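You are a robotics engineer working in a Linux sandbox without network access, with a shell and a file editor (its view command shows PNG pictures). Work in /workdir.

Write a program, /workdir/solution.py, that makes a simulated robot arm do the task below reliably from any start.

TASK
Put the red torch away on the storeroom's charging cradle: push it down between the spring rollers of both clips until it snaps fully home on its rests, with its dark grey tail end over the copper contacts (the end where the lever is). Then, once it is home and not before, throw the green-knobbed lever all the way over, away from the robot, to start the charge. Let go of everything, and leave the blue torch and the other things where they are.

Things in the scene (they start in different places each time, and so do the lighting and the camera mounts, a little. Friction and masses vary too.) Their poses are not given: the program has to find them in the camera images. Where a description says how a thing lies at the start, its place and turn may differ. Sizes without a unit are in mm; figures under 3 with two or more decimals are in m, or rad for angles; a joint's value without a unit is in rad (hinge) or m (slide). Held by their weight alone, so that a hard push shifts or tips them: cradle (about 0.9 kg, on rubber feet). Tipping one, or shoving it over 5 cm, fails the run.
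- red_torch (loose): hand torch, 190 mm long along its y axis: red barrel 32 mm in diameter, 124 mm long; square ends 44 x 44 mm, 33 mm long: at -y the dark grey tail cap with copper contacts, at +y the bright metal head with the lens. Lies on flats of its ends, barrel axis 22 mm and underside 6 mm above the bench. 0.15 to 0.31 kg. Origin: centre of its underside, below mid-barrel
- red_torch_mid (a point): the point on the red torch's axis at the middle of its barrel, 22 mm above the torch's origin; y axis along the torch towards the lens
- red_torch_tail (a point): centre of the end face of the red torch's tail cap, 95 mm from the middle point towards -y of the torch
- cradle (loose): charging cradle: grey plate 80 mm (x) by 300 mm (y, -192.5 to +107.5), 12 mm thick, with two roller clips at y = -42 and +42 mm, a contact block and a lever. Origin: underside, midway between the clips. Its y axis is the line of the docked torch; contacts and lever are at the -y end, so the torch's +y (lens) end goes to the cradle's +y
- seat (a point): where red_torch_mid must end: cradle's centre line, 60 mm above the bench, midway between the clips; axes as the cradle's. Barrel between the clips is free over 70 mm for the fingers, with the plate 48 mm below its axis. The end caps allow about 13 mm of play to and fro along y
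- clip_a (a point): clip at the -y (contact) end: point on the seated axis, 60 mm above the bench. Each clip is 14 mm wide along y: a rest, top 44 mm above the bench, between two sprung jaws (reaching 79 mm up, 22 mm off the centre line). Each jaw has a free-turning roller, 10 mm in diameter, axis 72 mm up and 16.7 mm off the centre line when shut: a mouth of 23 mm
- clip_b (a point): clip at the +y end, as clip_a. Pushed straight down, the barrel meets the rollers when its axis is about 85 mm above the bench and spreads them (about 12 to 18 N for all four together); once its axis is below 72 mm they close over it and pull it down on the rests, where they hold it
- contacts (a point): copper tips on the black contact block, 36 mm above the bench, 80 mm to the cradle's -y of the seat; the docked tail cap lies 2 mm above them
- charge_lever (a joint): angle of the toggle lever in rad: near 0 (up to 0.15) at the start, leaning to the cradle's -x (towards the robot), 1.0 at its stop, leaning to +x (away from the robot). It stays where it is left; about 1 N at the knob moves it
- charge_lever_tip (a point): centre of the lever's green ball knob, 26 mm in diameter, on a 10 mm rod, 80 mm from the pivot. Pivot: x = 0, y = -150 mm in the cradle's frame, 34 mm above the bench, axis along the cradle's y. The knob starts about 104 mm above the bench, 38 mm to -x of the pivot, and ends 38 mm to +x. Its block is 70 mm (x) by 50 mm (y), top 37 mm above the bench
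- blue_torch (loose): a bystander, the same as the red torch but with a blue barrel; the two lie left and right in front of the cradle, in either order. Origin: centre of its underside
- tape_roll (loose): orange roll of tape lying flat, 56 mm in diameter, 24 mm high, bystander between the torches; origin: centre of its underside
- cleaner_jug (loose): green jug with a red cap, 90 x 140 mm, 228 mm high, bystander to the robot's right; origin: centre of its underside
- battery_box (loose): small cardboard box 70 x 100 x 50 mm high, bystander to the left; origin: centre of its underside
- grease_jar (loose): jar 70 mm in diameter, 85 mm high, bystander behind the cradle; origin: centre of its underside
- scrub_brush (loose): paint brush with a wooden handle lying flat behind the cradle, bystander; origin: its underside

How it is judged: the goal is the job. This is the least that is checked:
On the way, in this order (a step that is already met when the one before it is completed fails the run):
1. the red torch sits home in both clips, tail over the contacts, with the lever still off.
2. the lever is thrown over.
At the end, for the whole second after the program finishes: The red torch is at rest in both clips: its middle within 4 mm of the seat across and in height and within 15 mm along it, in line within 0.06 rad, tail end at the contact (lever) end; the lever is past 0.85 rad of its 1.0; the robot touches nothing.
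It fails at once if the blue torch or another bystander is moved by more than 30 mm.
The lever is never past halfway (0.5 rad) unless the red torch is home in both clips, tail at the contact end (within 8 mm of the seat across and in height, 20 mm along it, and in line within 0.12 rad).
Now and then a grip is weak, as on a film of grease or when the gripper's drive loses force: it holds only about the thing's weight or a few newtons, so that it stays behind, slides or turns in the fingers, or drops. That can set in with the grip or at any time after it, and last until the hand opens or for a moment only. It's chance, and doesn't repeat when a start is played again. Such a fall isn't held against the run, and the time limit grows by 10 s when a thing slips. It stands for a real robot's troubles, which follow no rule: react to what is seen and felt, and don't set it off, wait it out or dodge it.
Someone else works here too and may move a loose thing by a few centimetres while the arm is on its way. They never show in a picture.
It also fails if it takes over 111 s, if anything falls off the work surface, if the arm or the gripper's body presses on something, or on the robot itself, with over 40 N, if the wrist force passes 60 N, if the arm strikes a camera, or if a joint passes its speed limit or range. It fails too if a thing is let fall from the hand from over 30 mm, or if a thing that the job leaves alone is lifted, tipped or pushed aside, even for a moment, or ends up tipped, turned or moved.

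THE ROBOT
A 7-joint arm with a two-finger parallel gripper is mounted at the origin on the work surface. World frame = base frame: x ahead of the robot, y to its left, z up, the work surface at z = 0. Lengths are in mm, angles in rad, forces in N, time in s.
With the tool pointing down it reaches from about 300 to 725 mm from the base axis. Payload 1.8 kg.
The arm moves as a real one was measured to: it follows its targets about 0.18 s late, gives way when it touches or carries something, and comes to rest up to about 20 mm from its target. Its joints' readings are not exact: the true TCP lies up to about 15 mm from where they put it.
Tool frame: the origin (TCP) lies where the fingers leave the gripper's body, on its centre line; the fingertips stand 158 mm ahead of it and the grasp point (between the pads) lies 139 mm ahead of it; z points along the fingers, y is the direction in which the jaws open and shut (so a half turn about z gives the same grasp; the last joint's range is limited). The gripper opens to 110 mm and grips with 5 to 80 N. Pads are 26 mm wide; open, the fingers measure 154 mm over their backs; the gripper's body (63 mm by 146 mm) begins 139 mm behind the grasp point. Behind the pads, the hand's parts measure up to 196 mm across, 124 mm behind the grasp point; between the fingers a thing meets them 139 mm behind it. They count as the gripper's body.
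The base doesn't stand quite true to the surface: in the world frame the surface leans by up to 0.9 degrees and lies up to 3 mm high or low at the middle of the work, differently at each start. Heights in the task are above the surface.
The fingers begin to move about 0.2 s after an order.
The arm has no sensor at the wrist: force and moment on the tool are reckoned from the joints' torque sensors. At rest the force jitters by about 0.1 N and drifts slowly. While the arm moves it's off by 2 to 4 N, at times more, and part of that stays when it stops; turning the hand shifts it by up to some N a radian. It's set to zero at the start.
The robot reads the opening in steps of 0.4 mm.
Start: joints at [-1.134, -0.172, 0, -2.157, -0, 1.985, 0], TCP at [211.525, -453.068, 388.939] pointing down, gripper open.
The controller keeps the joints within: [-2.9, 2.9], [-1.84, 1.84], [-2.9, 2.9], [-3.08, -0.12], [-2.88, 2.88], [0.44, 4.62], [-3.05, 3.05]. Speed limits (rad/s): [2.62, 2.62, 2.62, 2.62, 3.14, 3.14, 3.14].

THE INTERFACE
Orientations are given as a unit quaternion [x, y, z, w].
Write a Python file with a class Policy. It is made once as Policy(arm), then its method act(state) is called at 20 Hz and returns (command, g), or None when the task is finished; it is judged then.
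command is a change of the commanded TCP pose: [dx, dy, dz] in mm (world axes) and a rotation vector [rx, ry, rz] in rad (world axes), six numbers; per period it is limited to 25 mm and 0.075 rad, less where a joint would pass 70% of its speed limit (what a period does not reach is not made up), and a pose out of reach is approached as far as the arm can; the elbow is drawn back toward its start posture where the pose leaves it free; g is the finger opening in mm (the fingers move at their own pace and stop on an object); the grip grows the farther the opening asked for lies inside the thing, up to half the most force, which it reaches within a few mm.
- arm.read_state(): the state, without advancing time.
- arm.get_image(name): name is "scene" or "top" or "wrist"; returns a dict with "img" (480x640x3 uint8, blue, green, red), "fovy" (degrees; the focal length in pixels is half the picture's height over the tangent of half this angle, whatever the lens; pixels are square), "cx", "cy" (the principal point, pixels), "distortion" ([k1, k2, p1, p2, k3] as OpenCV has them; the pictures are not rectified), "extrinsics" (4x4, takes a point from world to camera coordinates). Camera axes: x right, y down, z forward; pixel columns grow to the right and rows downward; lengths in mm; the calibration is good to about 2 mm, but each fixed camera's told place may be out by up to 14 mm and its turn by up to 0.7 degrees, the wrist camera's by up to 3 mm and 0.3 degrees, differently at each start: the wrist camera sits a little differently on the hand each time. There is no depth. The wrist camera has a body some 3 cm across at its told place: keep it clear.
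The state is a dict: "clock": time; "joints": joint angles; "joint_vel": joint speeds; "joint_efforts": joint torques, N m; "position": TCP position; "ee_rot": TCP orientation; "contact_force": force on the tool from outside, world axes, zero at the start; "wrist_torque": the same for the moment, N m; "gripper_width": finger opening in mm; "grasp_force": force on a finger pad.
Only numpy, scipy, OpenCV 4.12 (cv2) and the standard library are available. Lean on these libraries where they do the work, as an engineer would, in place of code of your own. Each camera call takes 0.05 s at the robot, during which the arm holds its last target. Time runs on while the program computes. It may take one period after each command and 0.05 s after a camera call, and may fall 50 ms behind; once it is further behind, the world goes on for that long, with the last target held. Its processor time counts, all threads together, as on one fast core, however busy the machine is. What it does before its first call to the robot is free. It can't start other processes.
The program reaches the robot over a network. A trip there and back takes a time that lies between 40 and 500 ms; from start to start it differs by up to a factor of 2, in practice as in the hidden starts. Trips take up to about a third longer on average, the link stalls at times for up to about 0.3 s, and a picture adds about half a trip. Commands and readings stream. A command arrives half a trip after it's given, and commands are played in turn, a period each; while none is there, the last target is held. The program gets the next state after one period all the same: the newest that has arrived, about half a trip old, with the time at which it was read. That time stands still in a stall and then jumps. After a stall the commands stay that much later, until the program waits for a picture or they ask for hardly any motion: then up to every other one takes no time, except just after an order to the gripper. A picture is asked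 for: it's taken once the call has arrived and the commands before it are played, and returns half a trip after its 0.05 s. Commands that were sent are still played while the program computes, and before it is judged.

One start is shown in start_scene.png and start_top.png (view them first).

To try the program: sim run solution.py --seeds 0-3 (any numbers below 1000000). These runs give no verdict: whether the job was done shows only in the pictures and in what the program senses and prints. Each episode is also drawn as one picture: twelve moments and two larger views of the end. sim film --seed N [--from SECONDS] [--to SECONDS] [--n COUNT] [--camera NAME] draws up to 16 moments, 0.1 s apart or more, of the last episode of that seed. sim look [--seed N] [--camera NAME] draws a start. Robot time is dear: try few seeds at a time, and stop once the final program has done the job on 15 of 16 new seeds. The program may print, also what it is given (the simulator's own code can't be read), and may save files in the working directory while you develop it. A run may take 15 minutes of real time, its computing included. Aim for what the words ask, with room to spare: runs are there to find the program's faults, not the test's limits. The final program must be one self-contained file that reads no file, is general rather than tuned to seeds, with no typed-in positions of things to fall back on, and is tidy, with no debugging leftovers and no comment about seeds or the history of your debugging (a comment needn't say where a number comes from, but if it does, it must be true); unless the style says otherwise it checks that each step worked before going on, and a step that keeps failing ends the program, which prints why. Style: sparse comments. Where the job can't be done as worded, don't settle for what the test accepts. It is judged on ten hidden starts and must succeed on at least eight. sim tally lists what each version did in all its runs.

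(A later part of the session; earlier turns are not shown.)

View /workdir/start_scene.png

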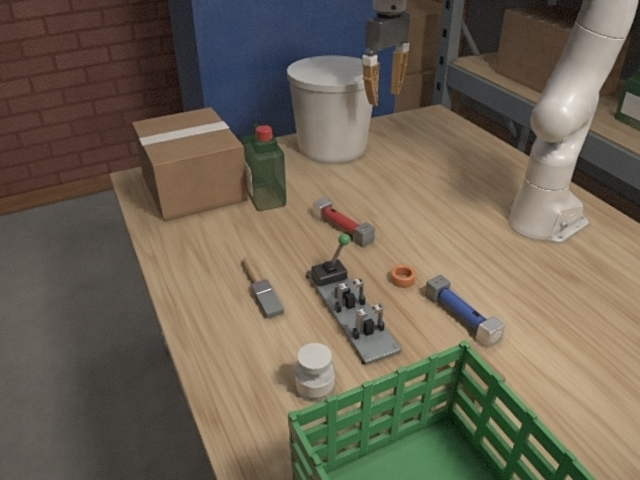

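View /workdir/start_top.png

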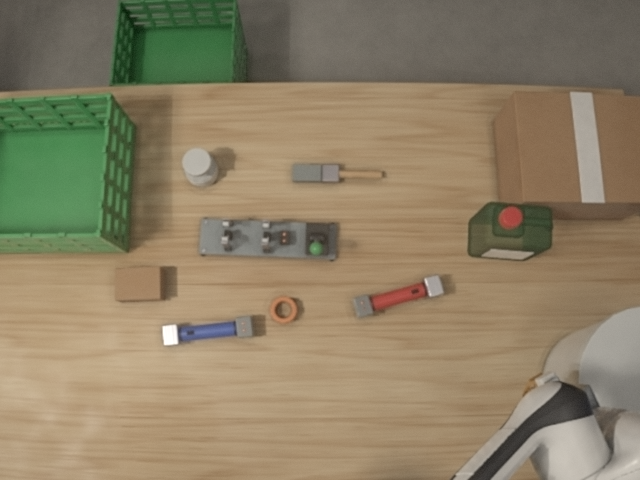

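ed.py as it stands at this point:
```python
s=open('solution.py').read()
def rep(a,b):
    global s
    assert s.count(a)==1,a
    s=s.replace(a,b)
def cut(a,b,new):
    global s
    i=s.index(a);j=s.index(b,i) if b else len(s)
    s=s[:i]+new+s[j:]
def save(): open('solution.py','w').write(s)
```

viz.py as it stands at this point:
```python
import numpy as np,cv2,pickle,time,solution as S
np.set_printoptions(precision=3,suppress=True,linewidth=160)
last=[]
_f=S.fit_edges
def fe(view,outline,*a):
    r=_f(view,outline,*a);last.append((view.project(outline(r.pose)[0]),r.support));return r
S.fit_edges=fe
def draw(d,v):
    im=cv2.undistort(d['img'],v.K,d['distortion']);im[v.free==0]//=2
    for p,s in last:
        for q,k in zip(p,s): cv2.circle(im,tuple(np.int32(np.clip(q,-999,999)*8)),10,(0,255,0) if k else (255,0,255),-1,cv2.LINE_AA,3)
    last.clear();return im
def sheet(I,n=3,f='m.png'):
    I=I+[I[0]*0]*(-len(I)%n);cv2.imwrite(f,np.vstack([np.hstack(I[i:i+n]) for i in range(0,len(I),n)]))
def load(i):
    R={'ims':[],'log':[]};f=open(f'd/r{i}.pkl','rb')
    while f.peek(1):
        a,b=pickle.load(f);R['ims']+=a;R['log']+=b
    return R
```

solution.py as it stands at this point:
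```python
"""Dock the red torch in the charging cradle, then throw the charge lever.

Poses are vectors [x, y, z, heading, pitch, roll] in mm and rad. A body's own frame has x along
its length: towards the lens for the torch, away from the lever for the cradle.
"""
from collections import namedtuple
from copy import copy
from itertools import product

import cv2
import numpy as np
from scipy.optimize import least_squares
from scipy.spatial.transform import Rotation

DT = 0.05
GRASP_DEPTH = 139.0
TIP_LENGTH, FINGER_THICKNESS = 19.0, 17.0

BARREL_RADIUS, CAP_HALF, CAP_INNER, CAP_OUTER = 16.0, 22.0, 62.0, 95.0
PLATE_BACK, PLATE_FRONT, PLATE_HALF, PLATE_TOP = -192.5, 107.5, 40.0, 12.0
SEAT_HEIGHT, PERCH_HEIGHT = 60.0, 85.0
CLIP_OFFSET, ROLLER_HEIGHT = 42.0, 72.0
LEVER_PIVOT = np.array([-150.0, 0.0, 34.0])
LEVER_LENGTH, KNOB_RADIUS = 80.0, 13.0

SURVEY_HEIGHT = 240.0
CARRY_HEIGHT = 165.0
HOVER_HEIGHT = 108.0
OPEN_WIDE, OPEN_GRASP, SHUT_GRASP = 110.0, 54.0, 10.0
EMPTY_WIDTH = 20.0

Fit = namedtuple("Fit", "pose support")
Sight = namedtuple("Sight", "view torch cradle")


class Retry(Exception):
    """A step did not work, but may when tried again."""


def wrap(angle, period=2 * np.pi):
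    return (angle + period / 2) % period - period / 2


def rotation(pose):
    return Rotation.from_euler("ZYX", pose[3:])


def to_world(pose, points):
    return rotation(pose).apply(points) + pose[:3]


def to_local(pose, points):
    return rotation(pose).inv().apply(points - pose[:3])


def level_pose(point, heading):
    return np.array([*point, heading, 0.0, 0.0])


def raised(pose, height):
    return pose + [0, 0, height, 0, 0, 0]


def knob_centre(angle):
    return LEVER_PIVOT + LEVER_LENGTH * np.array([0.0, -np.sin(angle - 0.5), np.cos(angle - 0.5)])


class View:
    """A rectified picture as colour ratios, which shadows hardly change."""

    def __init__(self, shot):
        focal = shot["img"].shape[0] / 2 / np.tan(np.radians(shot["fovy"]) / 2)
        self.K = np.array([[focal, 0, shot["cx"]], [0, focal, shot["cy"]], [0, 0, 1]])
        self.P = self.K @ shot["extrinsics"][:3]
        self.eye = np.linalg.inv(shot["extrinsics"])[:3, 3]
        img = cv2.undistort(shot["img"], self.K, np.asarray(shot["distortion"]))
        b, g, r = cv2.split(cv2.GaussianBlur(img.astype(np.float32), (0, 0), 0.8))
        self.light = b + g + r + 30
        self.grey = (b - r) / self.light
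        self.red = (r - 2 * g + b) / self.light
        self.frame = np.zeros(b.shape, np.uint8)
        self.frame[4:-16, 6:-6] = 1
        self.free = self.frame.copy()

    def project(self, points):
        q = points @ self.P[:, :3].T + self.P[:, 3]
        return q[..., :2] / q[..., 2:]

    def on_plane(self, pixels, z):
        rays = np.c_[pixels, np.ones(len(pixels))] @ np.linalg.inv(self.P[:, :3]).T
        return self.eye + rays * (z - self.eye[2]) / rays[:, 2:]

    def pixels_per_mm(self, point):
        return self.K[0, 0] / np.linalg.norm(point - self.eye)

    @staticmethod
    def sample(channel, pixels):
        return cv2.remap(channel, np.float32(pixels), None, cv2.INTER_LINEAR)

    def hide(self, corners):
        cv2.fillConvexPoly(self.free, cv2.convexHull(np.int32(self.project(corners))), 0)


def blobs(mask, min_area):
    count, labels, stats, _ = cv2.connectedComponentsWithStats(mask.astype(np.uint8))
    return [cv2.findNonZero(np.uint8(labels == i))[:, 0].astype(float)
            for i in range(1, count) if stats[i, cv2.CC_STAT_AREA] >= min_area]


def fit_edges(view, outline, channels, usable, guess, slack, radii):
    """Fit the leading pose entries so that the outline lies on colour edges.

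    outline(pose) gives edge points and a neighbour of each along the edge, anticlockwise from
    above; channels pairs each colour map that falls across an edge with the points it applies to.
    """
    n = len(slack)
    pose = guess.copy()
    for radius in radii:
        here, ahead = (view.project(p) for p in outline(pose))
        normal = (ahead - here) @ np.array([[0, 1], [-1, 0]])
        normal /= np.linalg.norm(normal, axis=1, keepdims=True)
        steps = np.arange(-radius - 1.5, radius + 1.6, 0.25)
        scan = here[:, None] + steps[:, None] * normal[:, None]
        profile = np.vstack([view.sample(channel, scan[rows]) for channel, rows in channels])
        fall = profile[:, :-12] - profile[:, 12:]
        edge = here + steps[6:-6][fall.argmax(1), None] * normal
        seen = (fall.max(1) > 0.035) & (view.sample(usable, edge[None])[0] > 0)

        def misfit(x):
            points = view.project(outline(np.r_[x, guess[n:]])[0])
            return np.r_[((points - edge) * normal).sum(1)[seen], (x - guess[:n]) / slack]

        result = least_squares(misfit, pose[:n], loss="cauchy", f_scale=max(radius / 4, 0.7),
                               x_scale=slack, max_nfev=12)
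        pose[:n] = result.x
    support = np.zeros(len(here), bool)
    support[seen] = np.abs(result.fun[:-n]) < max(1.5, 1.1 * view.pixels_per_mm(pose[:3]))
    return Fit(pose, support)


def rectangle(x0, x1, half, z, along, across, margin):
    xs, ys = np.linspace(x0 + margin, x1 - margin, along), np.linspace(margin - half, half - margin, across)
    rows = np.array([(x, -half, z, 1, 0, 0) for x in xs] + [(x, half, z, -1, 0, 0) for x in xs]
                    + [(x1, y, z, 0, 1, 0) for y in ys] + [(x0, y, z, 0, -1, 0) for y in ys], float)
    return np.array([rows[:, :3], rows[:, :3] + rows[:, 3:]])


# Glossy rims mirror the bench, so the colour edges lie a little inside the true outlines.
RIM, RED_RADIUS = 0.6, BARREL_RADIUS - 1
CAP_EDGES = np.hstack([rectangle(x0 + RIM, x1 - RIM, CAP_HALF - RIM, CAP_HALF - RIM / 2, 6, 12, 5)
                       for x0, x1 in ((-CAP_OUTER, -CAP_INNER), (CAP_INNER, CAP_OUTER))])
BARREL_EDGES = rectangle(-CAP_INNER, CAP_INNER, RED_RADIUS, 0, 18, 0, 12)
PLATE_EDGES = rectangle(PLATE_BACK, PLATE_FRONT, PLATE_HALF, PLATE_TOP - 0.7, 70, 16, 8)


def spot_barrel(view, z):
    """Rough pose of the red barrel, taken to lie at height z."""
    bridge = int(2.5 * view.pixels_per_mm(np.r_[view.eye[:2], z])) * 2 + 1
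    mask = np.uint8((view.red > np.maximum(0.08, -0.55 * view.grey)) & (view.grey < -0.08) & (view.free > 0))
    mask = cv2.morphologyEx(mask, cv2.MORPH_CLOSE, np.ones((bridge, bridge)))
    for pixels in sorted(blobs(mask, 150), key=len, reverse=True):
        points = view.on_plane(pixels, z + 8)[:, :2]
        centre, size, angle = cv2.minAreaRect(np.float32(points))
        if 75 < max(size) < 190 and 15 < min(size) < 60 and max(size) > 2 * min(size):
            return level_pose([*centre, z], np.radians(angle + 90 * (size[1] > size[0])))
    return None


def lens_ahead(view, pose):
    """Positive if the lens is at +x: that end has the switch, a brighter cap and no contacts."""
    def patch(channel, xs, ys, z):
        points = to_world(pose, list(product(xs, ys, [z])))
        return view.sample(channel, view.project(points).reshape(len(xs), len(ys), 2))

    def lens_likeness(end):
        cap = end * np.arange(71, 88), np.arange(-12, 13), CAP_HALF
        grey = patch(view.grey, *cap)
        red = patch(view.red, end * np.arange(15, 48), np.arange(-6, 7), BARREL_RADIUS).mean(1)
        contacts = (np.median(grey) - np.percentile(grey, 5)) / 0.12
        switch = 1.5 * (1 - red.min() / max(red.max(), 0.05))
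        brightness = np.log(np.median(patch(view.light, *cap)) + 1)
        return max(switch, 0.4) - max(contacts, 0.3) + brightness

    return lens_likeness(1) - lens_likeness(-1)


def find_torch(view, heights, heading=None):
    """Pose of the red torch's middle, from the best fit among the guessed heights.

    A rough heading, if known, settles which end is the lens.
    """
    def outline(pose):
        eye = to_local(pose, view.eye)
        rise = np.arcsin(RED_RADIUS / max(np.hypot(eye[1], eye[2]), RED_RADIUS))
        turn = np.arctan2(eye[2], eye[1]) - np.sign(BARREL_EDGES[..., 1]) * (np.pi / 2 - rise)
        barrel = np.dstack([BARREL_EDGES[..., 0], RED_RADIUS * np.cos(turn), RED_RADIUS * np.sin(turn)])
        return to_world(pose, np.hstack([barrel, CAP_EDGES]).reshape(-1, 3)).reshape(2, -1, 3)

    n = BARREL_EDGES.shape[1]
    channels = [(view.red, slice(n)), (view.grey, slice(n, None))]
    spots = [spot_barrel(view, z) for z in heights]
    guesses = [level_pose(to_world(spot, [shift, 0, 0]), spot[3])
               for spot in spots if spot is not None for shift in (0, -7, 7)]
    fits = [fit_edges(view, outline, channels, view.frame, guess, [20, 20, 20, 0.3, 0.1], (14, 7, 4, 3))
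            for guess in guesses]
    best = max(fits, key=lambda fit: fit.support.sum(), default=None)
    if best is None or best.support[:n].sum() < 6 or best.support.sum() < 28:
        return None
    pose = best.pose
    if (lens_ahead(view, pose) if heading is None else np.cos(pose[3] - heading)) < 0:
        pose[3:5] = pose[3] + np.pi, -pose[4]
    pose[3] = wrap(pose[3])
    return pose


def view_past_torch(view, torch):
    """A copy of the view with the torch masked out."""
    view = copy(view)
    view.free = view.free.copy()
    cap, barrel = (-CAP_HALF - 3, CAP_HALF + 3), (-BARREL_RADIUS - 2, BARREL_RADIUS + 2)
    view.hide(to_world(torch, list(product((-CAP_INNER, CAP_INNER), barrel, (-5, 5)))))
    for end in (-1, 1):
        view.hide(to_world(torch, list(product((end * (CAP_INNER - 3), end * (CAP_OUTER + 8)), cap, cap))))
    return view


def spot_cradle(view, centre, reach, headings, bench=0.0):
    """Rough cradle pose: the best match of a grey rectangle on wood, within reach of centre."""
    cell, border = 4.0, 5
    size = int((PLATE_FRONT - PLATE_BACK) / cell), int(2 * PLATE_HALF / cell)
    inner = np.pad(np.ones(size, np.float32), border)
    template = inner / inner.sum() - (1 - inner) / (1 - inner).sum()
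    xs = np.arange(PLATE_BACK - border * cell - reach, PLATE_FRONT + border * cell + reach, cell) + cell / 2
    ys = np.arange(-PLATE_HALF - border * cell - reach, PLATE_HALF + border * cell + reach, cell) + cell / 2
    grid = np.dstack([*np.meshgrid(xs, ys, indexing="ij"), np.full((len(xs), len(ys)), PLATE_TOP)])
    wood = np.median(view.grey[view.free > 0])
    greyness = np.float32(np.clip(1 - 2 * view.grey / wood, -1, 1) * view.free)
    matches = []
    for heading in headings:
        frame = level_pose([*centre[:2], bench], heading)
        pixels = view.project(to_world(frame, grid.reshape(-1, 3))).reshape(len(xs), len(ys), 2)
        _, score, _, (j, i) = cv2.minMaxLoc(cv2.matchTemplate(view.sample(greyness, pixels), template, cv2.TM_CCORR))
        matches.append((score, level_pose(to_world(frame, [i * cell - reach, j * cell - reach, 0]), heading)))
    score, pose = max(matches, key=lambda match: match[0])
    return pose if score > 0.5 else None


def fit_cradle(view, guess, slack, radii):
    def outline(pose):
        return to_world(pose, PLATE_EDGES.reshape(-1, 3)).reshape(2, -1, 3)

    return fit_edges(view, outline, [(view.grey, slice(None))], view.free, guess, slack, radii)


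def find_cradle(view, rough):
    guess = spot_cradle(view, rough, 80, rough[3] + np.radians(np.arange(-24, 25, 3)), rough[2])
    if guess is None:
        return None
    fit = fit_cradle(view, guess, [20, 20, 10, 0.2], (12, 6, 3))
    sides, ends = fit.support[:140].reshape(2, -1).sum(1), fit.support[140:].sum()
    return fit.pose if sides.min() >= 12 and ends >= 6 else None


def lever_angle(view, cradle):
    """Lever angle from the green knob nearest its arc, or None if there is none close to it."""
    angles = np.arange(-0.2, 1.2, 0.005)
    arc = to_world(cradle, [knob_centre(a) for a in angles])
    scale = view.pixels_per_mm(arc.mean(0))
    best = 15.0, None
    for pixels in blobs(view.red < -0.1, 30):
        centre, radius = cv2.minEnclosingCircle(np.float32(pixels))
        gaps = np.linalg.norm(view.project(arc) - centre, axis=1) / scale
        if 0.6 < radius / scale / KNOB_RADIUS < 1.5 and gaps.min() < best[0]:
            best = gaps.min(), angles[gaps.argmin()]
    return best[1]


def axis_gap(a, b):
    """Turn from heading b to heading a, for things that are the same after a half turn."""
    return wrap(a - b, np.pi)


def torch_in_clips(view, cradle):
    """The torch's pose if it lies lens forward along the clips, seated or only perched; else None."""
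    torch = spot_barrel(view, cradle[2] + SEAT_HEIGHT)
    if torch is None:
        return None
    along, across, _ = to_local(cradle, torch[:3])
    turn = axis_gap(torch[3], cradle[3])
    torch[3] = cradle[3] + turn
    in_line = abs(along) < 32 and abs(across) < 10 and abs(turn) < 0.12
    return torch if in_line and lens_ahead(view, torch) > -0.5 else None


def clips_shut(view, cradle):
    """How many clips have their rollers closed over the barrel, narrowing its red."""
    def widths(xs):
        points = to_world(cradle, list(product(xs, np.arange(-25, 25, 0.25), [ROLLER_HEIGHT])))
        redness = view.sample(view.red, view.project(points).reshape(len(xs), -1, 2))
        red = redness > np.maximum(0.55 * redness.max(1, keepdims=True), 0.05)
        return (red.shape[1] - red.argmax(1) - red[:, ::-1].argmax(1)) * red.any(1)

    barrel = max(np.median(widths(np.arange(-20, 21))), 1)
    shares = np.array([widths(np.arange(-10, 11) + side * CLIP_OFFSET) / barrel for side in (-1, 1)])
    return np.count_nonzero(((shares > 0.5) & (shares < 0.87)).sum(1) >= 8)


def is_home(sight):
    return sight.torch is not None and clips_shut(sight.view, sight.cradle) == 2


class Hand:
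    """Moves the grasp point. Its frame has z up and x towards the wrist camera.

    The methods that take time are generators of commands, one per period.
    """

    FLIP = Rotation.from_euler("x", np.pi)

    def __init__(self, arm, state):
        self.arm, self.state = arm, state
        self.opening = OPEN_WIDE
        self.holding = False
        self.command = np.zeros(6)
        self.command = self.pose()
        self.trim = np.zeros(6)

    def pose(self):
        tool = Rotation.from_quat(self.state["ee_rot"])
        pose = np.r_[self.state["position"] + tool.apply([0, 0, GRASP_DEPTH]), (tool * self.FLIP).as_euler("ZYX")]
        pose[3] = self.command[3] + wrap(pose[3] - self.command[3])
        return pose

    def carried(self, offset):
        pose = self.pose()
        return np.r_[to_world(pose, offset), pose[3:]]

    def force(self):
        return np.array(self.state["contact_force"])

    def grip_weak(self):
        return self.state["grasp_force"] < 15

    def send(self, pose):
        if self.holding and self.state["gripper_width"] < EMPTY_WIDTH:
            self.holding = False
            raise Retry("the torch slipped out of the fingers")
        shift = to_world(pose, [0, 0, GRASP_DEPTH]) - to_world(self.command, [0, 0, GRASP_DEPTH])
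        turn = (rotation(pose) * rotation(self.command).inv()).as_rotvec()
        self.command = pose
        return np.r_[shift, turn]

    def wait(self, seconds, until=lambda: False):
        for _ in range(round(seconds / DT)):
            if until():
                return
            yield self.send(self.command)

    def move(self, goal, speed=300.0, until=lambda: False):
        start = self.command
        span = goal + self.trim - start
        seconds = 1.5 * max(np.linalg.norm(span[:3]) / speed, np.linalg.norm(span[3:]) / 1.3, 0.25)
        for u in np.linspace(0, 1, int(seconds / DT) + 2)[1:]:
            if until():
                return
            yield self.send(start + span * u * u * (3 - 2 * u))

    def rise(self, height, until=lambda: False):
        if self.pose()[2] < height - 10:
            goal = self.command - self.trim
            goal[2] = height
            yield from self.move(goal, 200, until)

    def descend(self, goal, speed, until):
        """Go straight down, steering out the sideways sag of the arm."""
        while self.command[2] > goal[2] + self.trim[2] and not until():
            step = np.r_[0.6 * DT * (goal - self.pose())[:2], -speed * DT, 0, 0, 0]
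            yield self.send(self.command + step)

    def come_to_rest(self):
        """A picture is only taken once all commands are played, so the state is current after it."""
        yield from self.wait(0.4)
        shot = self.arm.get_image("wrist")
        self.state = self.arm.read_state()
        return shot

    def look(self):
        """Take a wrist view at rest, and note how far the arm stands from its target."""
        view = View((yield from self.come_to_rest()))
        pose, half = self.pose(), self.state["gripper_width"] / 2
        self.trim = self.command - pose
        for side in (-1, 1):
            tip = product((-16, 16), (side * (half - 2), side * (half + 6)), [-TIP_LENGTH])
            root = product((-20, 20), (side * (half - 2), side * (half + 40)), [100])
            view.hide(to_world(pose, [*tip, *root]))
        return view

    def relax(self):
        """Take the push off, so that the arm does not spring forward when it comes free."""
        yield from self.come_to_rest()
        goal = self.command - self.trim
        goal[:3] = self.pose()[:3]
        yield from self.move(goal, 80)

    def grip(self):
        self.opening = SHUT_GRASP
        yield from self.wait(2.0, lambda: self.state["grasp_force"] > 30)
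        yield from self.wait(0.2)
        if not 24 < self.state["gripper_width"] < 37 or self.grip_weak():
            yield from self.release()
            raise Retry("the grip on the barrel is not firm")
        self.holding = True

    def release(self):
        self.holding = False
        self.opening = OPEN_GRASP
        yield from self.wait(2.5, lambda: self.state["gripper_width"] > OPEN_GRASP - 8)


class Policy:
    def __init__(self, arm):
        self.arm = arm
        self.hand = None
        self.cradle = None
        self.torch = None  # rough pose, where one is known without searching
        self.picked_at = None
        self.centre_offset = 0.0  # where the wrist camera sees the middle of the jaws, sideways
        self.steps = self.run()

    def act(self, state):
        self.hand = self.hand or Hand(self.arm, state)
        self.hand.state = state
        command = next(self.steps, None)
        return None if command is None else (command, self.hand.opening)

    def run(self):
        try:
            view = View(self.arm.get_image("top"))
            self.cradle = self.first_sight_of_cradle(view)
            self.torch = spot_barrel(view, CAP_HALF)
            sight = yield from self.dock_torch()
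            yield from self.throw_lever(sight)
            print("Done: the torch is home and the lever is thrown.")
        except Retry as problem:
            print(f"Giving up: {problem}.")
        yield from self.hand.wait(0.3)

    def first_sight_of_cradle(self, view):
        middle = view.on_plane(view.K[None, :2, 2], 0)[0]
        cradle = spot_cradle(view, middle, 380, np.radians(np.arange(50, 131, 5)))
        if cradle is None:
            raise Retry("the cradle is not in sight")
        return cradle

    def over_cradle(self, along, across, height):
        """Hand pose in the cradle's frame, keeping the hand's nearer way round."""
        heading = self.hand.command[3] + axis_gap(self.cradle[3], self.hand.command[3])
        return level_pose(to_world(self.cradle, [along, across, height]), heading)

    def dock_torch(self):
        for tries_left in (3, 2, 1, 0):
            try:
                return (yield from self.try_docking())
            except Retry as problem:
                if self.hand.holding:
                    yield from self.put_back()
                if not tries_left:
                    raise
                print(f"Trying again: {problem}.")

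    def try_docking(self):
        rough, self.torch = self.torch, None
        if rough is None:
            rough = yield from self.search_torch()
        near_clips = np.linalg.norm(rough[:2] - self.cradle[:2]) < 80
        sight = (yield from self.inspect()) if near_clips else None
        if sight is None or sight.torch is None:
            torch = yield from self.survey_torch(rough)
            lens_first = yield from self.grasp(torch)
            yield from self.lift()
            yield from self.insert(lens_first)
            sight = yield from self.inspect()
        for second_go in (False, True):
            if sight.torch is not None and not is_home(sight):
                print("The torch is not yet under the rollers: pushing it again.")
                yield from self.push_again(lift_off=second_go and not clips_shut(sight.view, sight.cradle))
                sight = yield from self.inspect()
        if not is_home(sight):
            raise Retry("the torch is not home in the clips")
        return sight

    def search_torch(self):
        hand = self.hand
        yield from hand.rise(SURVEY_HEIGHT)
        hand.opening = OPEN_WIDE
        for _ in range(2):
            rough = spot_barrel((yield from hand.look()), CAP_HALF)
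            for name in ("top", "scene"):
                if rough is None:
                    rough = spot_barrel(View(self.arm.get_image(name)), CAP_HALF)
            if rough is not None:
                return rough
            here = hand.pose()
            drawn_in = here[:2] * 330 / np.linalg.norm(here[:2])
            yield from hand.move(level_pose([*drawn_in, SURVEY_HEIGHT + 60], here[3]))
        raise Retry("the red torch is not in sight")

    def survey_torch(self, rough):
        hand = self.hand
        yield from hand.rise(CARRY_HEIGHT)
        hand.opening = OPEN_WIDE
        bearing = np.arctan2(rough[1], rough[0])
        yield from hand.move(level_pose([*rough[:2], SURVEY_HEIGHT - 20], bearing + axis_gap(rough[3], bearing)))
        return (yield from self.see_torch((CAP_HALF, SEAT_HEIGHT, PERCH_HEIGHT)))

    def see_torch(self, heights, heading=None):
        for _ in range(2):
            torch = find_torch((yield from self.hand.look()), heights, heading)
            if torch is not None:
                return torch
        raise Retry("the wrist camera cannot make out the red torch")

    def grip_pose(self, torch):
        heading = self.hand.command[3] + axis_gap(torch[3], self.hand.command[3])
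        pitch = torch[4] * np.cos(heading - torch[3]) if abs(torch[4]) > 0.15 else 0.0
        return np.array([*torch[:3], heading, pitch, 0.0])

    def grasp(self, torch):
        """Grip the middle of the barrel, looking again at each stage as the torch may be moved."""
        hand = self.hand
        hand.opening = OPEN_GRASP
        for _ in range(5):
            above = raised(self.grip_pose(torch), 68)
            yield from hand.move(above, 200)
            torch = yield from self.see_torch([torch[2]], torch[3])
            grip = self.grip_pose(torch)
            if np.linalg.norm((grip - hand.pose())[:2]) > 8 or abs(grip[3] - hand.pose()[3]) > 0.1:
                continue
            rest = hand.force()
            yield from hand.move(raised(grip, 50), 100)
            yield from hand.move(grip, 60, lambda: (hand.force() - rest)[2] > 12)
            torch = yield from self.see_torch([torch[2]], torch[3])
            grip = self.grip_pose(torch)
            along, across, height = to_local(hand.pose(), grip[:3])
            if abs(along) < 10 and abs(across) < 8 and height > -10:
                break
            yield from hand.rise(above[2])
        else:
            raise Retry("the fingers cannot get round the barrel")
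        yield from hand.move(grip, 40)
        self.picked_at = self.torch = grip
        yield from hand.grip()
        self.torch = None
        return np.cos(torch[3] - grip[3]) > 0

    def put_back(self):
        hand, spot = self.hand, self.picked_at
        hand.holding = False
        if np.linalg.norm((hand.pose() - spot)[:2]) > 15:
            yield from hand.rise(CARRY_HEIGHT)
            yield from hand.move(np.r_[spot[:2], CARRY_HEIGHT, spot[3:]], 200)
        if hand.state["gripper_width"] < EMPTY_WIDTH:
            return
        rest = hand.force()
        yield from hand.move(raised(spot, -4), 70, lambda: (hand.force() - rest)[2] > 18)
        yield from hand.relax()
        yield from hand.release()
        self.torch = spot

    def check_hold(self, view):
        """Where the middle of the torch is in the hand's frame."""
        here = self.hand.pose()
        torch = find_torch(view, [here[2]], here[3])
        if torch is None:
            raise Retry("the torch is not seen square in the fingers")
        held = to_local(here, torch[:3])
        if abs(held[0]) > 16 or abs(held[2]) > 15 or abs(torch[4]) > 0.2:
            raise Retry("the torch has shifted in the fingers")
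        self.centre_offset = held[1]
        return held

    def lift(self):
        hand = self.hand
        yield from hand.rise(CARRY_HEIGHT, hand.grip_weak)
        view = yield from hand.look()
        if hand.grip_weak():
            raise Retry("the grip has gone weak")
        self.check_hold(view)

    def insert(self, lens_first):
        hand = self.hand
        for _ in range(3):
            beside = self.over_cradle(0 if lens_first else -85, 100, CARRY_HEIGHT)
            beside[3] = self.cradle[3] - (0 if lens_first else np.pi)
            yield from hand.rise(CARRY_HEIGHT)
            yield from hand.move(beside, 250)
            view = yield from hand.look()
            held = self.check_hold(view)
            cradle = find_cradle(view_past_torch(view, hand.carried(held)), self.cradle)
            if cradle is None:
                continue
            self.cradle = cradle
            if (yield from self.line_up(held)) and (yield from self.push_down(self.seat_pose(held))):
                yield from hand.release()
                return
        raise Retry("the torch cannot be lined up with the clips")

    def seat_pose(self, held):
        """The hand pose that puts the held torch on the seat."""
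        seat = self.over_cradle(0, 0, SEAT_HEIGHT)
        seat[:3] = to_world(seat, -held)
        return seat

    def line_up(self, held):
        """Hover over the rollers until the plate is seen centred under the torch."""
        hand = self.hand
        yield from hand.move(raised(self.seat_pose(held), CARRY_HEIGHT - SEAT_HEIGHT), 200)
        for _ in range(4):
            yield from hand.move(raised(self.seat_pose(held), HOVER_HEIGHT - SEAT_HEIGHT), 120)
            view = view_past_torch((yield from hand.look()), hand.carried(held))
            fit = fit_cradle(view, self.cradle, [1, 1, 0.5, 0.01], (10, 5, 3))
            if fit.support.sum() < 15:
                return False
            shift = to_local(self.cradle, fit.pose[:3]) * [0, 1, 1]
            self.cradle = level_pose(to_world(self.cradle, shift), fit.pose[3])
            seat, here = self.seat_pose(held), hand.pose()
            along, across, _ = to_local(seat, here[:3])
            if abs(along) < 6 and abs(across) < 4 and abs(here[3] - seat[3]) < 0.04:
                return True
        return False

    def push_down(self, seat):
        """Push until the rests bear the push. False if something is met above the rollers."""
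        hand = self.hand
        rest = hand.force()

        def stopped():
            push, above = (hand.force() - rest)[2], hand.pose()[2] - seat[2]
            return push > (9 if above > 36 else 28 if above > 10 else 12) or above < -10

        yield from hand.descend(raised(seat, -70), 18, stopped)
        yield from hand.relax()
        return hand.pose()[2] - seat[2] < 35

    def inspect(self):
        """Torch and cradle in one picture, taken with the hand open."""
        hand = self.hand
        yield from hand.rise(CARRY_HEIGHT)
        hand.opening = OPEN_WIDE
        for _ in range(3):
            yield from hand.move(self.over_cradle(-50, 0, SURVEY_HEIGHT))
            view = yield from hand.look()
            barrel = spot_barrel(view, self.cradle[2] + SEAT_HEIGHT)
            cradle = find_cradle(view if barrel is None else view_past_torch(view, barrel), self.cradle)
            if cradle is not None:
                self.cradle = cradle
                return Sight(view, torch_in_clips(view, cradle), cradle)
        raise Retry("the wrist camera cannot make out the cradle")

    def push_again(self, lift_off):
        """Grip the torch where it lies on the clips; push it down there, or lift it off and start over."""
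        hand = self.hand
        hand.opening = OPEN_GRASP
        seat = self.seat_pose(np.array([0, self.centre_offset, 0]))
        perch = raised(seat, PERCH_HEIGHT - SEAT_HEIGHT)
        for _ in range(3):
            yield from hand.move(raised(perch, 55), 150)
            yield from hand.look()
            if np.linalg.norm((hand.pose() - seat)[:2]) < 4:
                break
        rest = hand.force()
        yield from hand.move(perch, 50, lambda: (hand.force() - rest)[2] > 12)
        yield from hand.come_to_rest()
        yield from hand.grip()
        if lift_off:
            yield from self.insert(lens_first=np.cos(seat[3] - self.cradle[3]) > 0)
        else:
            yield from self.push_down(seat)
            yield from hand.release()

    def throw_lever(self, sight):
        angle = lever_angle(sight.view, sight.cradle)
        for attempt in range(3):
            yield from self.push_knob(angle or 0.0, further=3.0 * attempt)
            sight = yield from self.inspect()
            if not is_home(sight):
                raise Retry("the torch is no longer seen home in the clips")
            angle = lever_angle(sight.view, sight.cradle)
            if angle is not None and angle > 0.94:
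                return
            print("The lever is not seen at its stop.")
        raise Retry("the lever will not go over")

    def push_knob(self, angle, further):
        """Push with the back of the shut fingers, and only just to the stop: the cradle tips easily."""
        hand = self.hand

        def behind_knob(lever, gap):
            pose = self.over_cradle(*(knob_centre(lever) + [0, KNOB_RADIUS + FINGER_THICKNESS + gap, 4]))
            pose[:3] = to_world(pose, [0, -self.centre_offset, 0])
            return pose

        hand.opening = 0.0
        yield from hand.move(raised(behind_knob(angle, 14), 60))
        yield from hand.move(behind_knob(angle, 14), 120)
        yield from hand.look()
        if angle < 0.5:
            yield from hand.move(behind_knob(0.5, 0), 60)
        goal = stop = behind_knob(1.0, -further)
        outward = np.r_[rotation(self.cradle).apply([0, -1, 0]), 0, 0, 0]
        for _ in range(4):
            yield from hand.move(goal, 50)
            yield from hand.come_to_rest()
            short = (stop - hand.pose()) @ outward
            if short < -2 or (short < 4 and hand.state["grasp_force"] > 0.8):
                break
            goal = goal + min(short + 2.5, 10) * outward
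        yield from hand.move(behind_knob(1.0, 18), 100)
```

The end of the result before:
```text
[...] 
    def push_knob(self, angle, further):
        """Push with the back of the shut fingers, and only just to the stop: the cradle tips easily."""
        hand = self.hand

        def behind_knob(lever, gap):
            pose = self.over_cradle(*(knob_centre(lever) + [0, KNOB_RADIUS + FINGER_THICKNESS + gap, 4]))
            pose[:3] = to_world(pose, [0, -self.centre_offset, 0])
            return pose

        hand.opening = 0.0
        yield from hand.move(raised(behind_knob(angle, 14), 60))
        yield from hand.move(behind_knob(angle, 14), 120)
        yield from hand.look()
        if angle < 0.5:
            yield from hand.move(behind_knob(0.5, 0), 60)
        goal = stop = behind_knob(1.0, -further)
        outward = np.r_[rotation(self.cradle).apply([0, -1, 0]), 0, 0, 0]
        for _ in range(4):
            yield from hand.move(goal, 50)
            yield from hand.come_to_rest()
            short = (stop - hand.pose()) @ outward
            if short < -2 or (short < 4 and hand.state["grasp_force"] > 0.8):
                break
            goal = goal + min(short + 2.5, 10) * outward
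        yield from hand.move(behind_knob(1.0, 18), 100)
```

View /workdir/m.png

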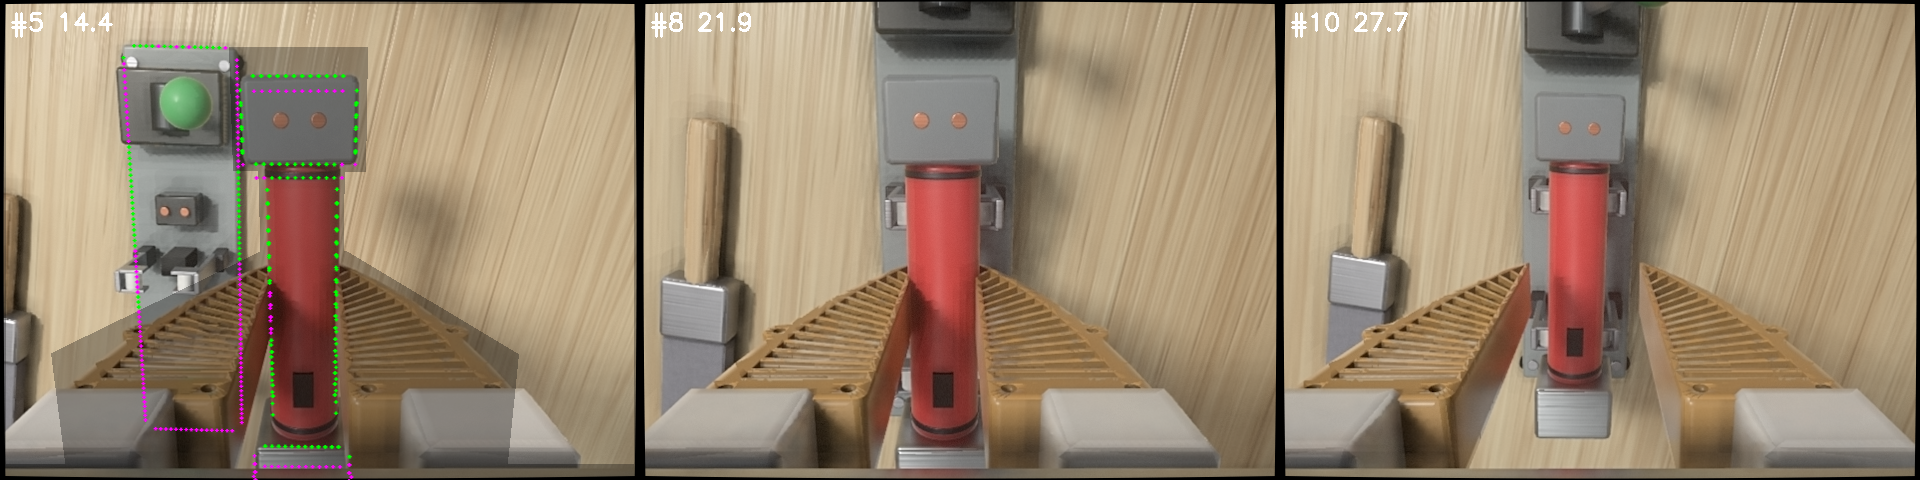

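```bash
cd /workdir; python3 - <<'E'
from ed import *
rep('''        hand = self.hand
        for _ in range(3):
            beside = self.over_cradle(0 if lens_first else -85, 100, CARRY_HEIGHT)
''','''        """Find the cradle from beside it, where the held torch hides little; then line up and push."""
        hand = self.hand
        for forward, across in ((0, 108), (25, 140), (-25, 100)):
            beside = self.over_cradle(forward if lens_first else -85 - forward, across, CARRY_HEIGHT)
''')
rep("[1, 1, 0.5, 0.01], (10, 5, 3))","[1, 1, 0.5, 0.01], (13, 6, 3))")
rep('''        if self.pose()[2] < height - 10:
            goal = self.command - self.trim
''','''        goal = self.command - self.trim
        if goal[2] < height - 10:
''')
rep("PLATE_EDGES = rectangle(PLATE_BACK, PLATE_FRONT, PLATE_HALF, PLATE_TOP - 0.7, 70, 16, 8)","SIDE_POINTS = 70\nPLATE_EDGES = rectangle(PLATE_BACK, PLATE_FRONT, PLATE_HALF, PLATE_TOP - 0.7, SIDE_POINTS, 16, 8)")
rep('''    sides, ends = fit.support[:140].reshape(2, -1).sum(1), fit.support[140:].sum()
    return fit.pose if sides.min() >= 12 and ends >= 6 else None''','''    right, left, ends = (part.sum() for part in np.split(fit.support, [SIDE_POINTS, 2 * SIDE_POINTS]))
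    return fit.pose if min(right, left) >= 12 and ends >= 6 else None''')
rep('''            view = View(self.arm.get_image("top"))
            self.cradle = self.first_sight_of_cradle(view)
            self.torch = spot_barrel(view, CAP_HALF)
''','''            self.first_look()
''')
cut("    def first_sight_of_cradle","    def over_cradle",'''    def first_look(self):
        for name in ("top", "scene"):
            view = View(self.arm.get_image(name))
            middle = view.on_plane(view.K[None, :2, 2], 0)[0]
            self.cradle = spot_cradle(view, middle, 380, np.radians(np.arange(50, 131, 5)))
            if self.cradle is not None:
                self.torch = spot_barrel(view, CAP_HALF)
                return
        raise Retry("the cradle is not in sight")

''')
rep('''"""A rectified picture as colour ratios, which shadows hardly change."""''','''"""A rectified picture as colour ratios, which shadows hardly change.

    frame marks the usable pixels, and free those of them that the hand does not hide.
    """''')
rep('''    above; channels pairs each colour map that falls across an edge with the points it applies to.
''','''    above; channels pairs each colour map that falls across an edge with the points it applies to;
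    slack is how far each entry may stray from the guess; radii are the search ranges in pixels.
''')
save()
E
python3 - <<'E'
from viz import *
d=pickle.load(open('d/p1.pkl','rb'))[1][1];v=S.View(d)
print(S.spot_cradle(v,v.on_plane(v.K[None,:2,2],0)[0],380,np.radians(np.arange(50,131,5))),S.spot_barrel(v,22))
E
sim run solution.py --seeds 100-107
```

```text
[692.957 105.479   0.      1.484   0.      0.   ] [ 506.826 -108.278   22.       0.261    0.       0.   ]
seed 100: ran (41.57 s, 0.48 s of it while the program computed)
  peaks (forces smoothed over 0.04 s; joint_speed as a share of its limit): {'wrist_N': 24.81, 'joint_speed': 0.33}
  printed:
    Done: the torch is home and the lever is thrown.
seed 101: ran (42.65 s, 0.61 s of it while the program computed)
  peaks (forces smoothed over 0.04 s; joint_speed as a share of its limit): {'wrist_N': 24.81, 'joint_speed': 0.28}
  printed:
    Done: the torch is home and the lever is thrown.
seed 102: ran (38.06 s, 0.51 s of it while the program computed)
  peaks (forces smoothed over 0.04 s; joint_speed as a share of its limit): {'wrist_N': 25.68, 'joint_speed': 0.46}; upsets: ['red_torch was moved 26 mm at 2.2 s']
  printed:
    Done: the torch is home and the lever is thrown.
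seed 103: ran (42.99 s, 0.43 s of it while the program computed)
  peaks (forces smoothed over 0.04 s; joint_speed as a share of its limit): {'wrist_N': 24.09, 'joint_speed': 0.3}; upsets: ['red_torch was moved 18 mm at 3.7 s']
  printed:
    Done: the torch is home and the lever is thrown.
seed 104: ran (43.1 s, 0.44 s of it while the program computed)
  peaks (forces smoothed over 0.04 s; joint_speed as a share of its limit): {'wrist_N': 25.94, 'joint_speed': 0.39}
  printed:
    Done: the torch is home and the lever is thrown.
seed 105: ran (41.15 s, 0.62 s of it while the program computed)
  peaks (forces smoothed over 0.04 s; joint_speed as a share of its limit): {'wrist_N': 25.62, 'joint_speed': 0.43}; upsets: ['red_torch was moved 29 mm at 2.4 s']
  printed:
    Done: the torch is home and the lever is thrown.
seed 106: ran (43.55 s, 0.68 s of it while the program computed)
  peaks (forces smoothed over 0.04 s; joint_speed as a share of its limit): {'wrist_N': 24.22, 'joint_speed': 0.47}
  printed:
    Done: the torch is home and the lever is thrown.
seed 107: ran (41.6 s, 0.61 s of it while the program computed)
  peaks (forces smoothed over 0.04 s; joint_speed as a share of its limit): {'wrist_N': 26.51, 'joint_speed': 0.28}
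  printed:
    Done: the torch is home and the lever is thrown.
seed 100 drawn, picture: /workdir/pics/film_32_100.png
seed 101 drawn, picture: /workdir/pics/film_32_101.png
seed 102 drawn, picture: /workdir/pics/film_32_102.png
seed 103 drawn, picture: /workdir/pics/film_32_103.png
seed 104 drawn, picture: /workdir/pics/film_32_104.png
seed 105 drawn, picture: /workdir/pics/film_32_105.png
seed 106 drawn, picture: /workdir/pics/film_32_106.png
seed 107 drawn, picture: /workdir/pics/film_32_107.png
8 run
```

```bash
cd /workdir; sim run solution.py --seeds 108-115; python3 - <<'E'
import cv2,glob,numpy as np
I=[]
for s in range(100,116):
    im=cv2.imread(glob.glob(f'pics/film_*_{s}.png')[0]);w=im[675:,:600]
    c=cv2.resize(w[20:420,180:420],None,fx=1,fy=1);cv2.putText(c,str(s),(5,20),0,.7,(255,255,255),2);I.append(c)
cv2.imwrite('m.png',np.vstack([np.hstack(I[:8]),np.hstack(I[8:])]))
E
```

View /workdir/m.png

```text
seed 108: stopped at 111.01 s: out of time (111.01 s, 1.72 s of it while the program computed)
  peaks (forces smoothed over 0.04 s; joint_speed as a share of its limit): {'wrist_N': 34.05, 'joint_speed': 0.44}; upsets: ['red_torch was moved 27 mm at 3.4 s']
  printed:
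    The torch is not yet under the rollers: pushing it again.
    The torch is not yet under the rollers: pushing it again.
    Trying again: the torch has shifted in the fingers.
    Trying again: the torch is not home in the clips.
    Trying again: the wrist camera cannot make out the red torch.
seed 109: ran (41.35 s, 0.66 s of it while the program computed)
  peaks (forces smoothed over 0.04 s; joint_speed as a share of its limit): {'wrist_N': 24.82, 'joint_speed': 0.29}
  printed:
    Done: the torch is home and the lever is thrown.
seed 110: ran (43.01 s, 0.61 s of it while the program computed)
  peaks (forces smoothed over 0.04 s; joint_speed as a share of its limit): {'wrist_N': 24.9, 'joint_speed': 0.35}
  printed:
    Done: the torch is home and the lever is thrown.
seed 111: ran (43.31 s, 0.56 s of it while the program computed)
  peaks (forces smoothed over 0.04 s; joint_speed as a share of its limit): {'wrist_N': 26.01, 'joint_speed': 0.23}
  printed:
    Done: the torch is home and the lever is thrown.
seed 112: ran (39.95 s, 0.55 s of it while the program computed)
  peaks (forces smoothed over 0.04 s; joint_speed as a share of its limit): {'wrist_N': 24.58, 'joint_speed': 0.26}
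  printed:
    Done: the torch is home and the lever is thrown.
seed 113: ran (42.86 s, 0.35 s of it while the program computed)
  peaks (forces smoothed over 0.04 s; joint_speed as a share of its limit): {'wrist_N': 27.38, 'joint_speed': 0.37}
  printed:
    Done: the torch is home and the lever is thrown.
seed 114: ran (49.45 s, 1.16 s of it while the program computed)
  peaks (forces smoothed over 0.04 s; joint_speed as a share of its limit): {'wrist_N': 23.95, 'joint_speed': 0.31}
  printed:
    Trying again: the grip has gone weak.
    Done: the torch is home and the lever is thrown.
seed 115: ran (48.18 s, 0.48 s of it while the program computed)
  peaks (forces smoothed over 0.04 s; joint_speed as a share of its limit): {'wrist_N': 25.21, 'joint_speed': 0.51}
  printed:
    Done: the torch is home and the lever is thrown.
seed 108 drawn, picture: /workdir/pics/film_40_108.png
seed 109 drawn, picture: /workdir/pics/film_40_109.png
seed 110 drawn, picture: /workdir/pics/film_40_110.png
seed 111 drawn, picture: /workdir/pics/film_40_111.png
seed 112 drawn, picture: /workdir/pics/film_40_112.png
seed 113 drawn, picture: /workdir/pics/film_40_113.png
seed 114 drawn, picture: /workdir/pics/film_40_114.png
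seed 115 drawn, picture: /workdir/pics/film_40_115.png
8 run
```

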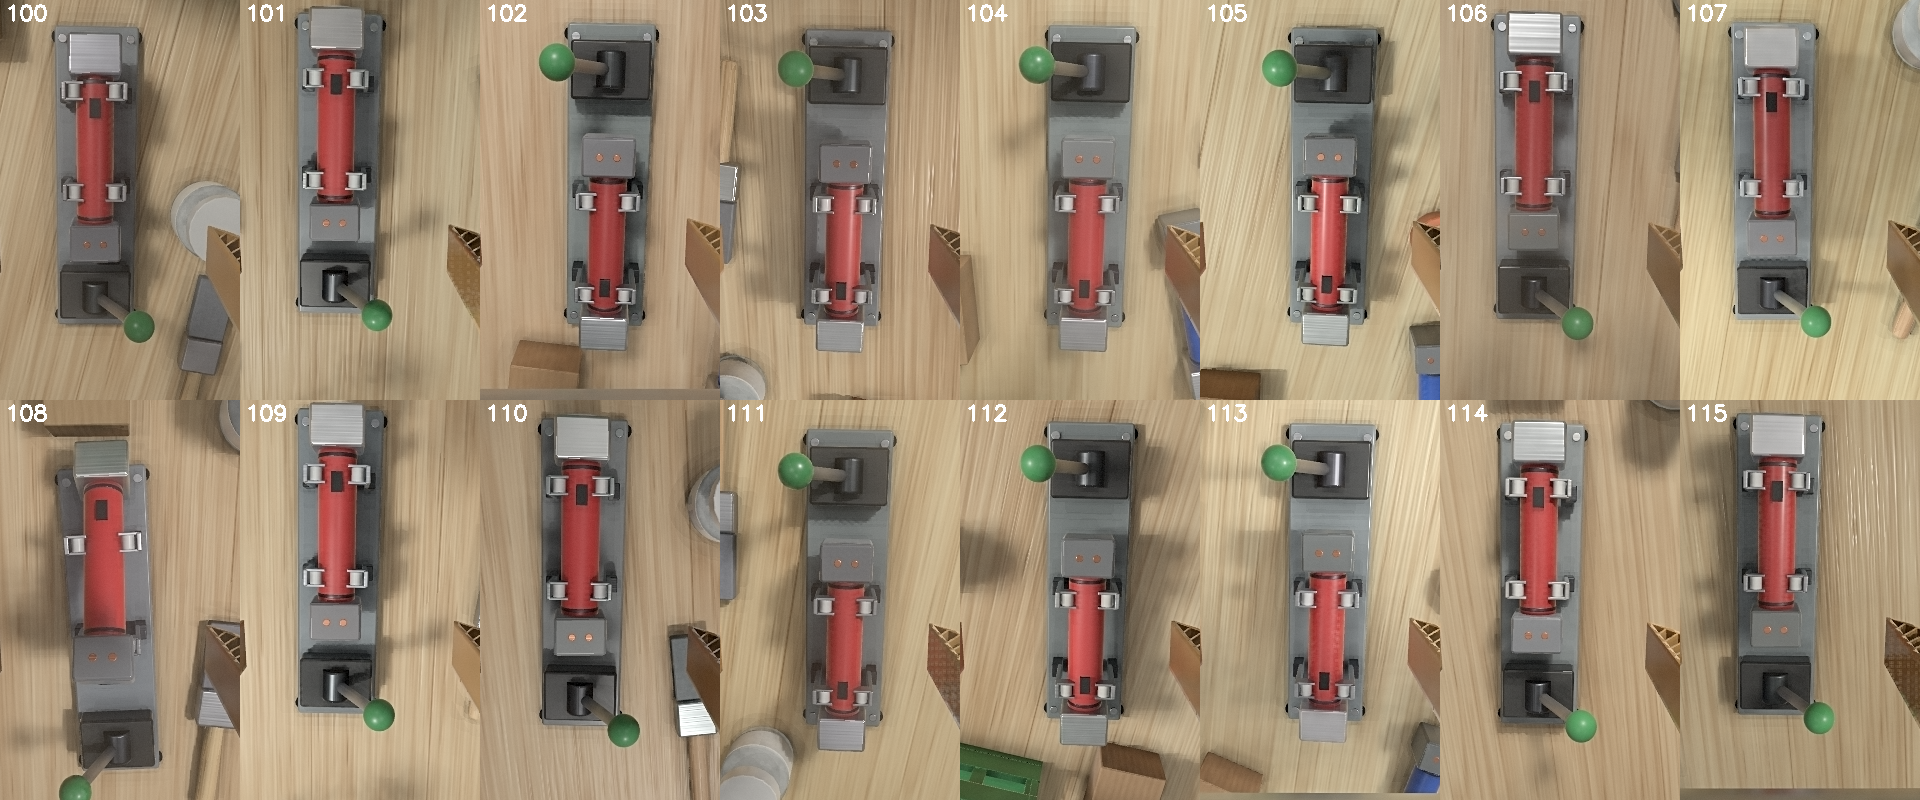

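```bash
cd /workdir; sim film --seed 108 --from 11 --to 30 --n 12 --camera wrist; sim tally | tail -30
```

View /workdir/pics/film_40_108.png

```text
picture: /workdir/pics/part_1_108.png
versions 1-3: 3 runs
version 4, dev.py: 1 runs, on seeds 2; peak wrist force 5 N, highest fall 0 mm, largest shift of a thing to be left alone 0 mm
version 5, dev.py: 1 runs, on seeds 2; peak wrist force 22 N, highest fall 0 mm, largest shift of a thing to be left alone 0 mm
version 6, dev.py: 4 runs, on seeds 3-6; peak wrist force 26 N, highest fall 0 mm, largest shift of a thing to be left alone 0 mm
version 7, devA.py: 1 runs, on seeds 3; peak wrist force 12 N, highest fall 2 mm, largest shift of a thing to be left alone 0 mm
version 8, dev.py: 4 runs, on seeds 7-10; peak wrist force 26 N, highest fall 0 mm, largest shift of a thing to be left alone 0 mm
version 9, dev.py: 4 runs, on seeds 9,11-13; peak wrist force 26 N, highest fall 0 mm, largest shift of a thing to be left alone 0 mm
version 10, devB.py: 1 runs, on seeds 7; peak wrist force 25 N, highest fall 82 mm, largest shift of a thing to be left alone 0 mm
version 11, devC.py: 2 runs, on seeds 11-12; peak wrist force 26 N, highest fall 68 mm, largest shift of a thing to be left alone 0 mm
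version 12, devD.py: 1 runs, on seeds 13; peak wrist force 13 N, highest fall 2 mm, largest shift of a thing to be left alone 0 mm
version 13, devC.py: 1 runs, on seeds 12; peak wrist force 22 N, highest fall 66 mm, largest shift of a thing to be left alone 0 mm
version 14, devE.py: 1 runs, on seeds 14; peak wrist force 23 N, highest fall 0 mm, largest shift of a thing to be left alone 0 mm
version 15, solution.py as it stands: 16 runs, on seeds 100-115; peak wrist force 34 N, highest fall 2 mm, largest shift of a thing to be left alone 0 mm
```

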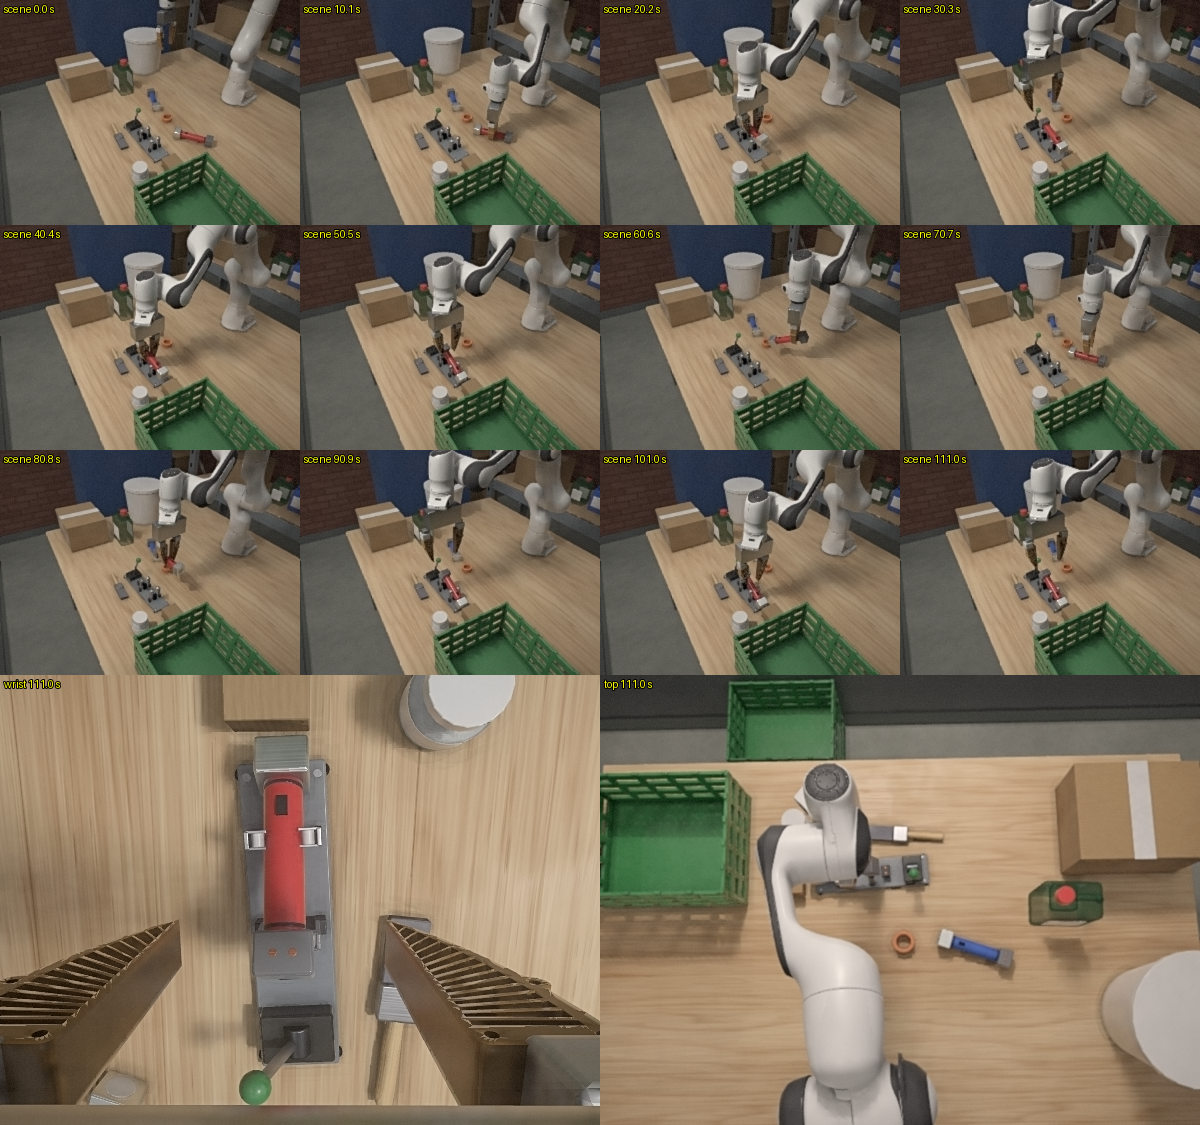

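View /workdir/pics/part_1_108.png

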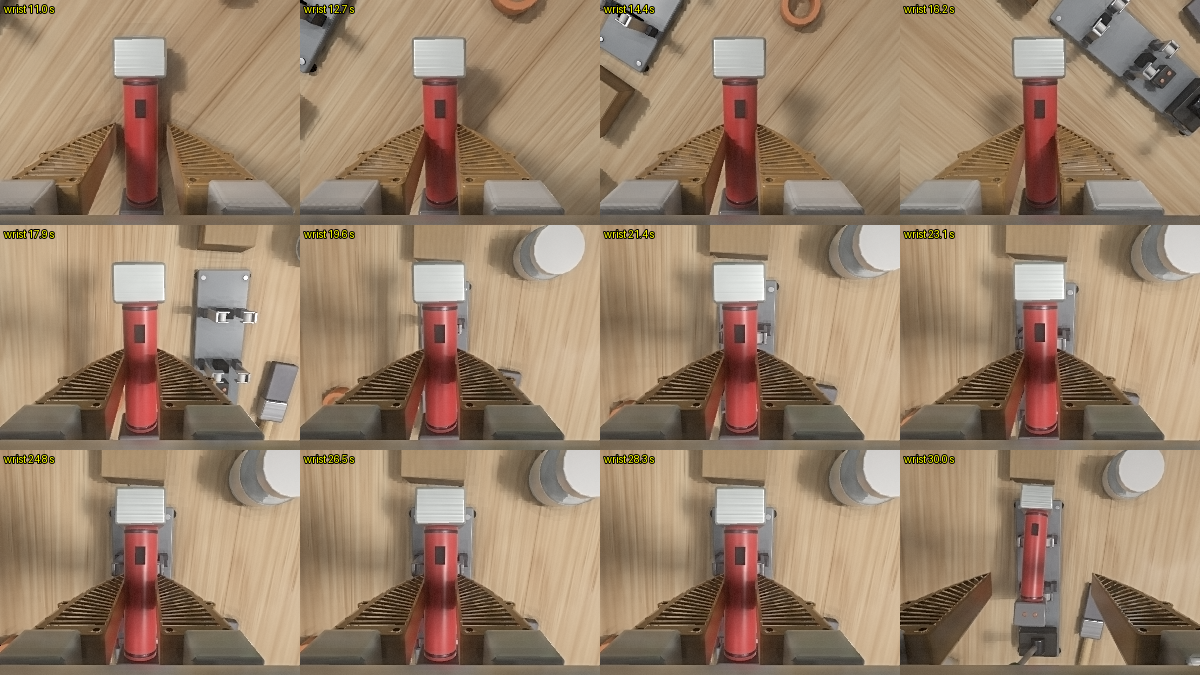

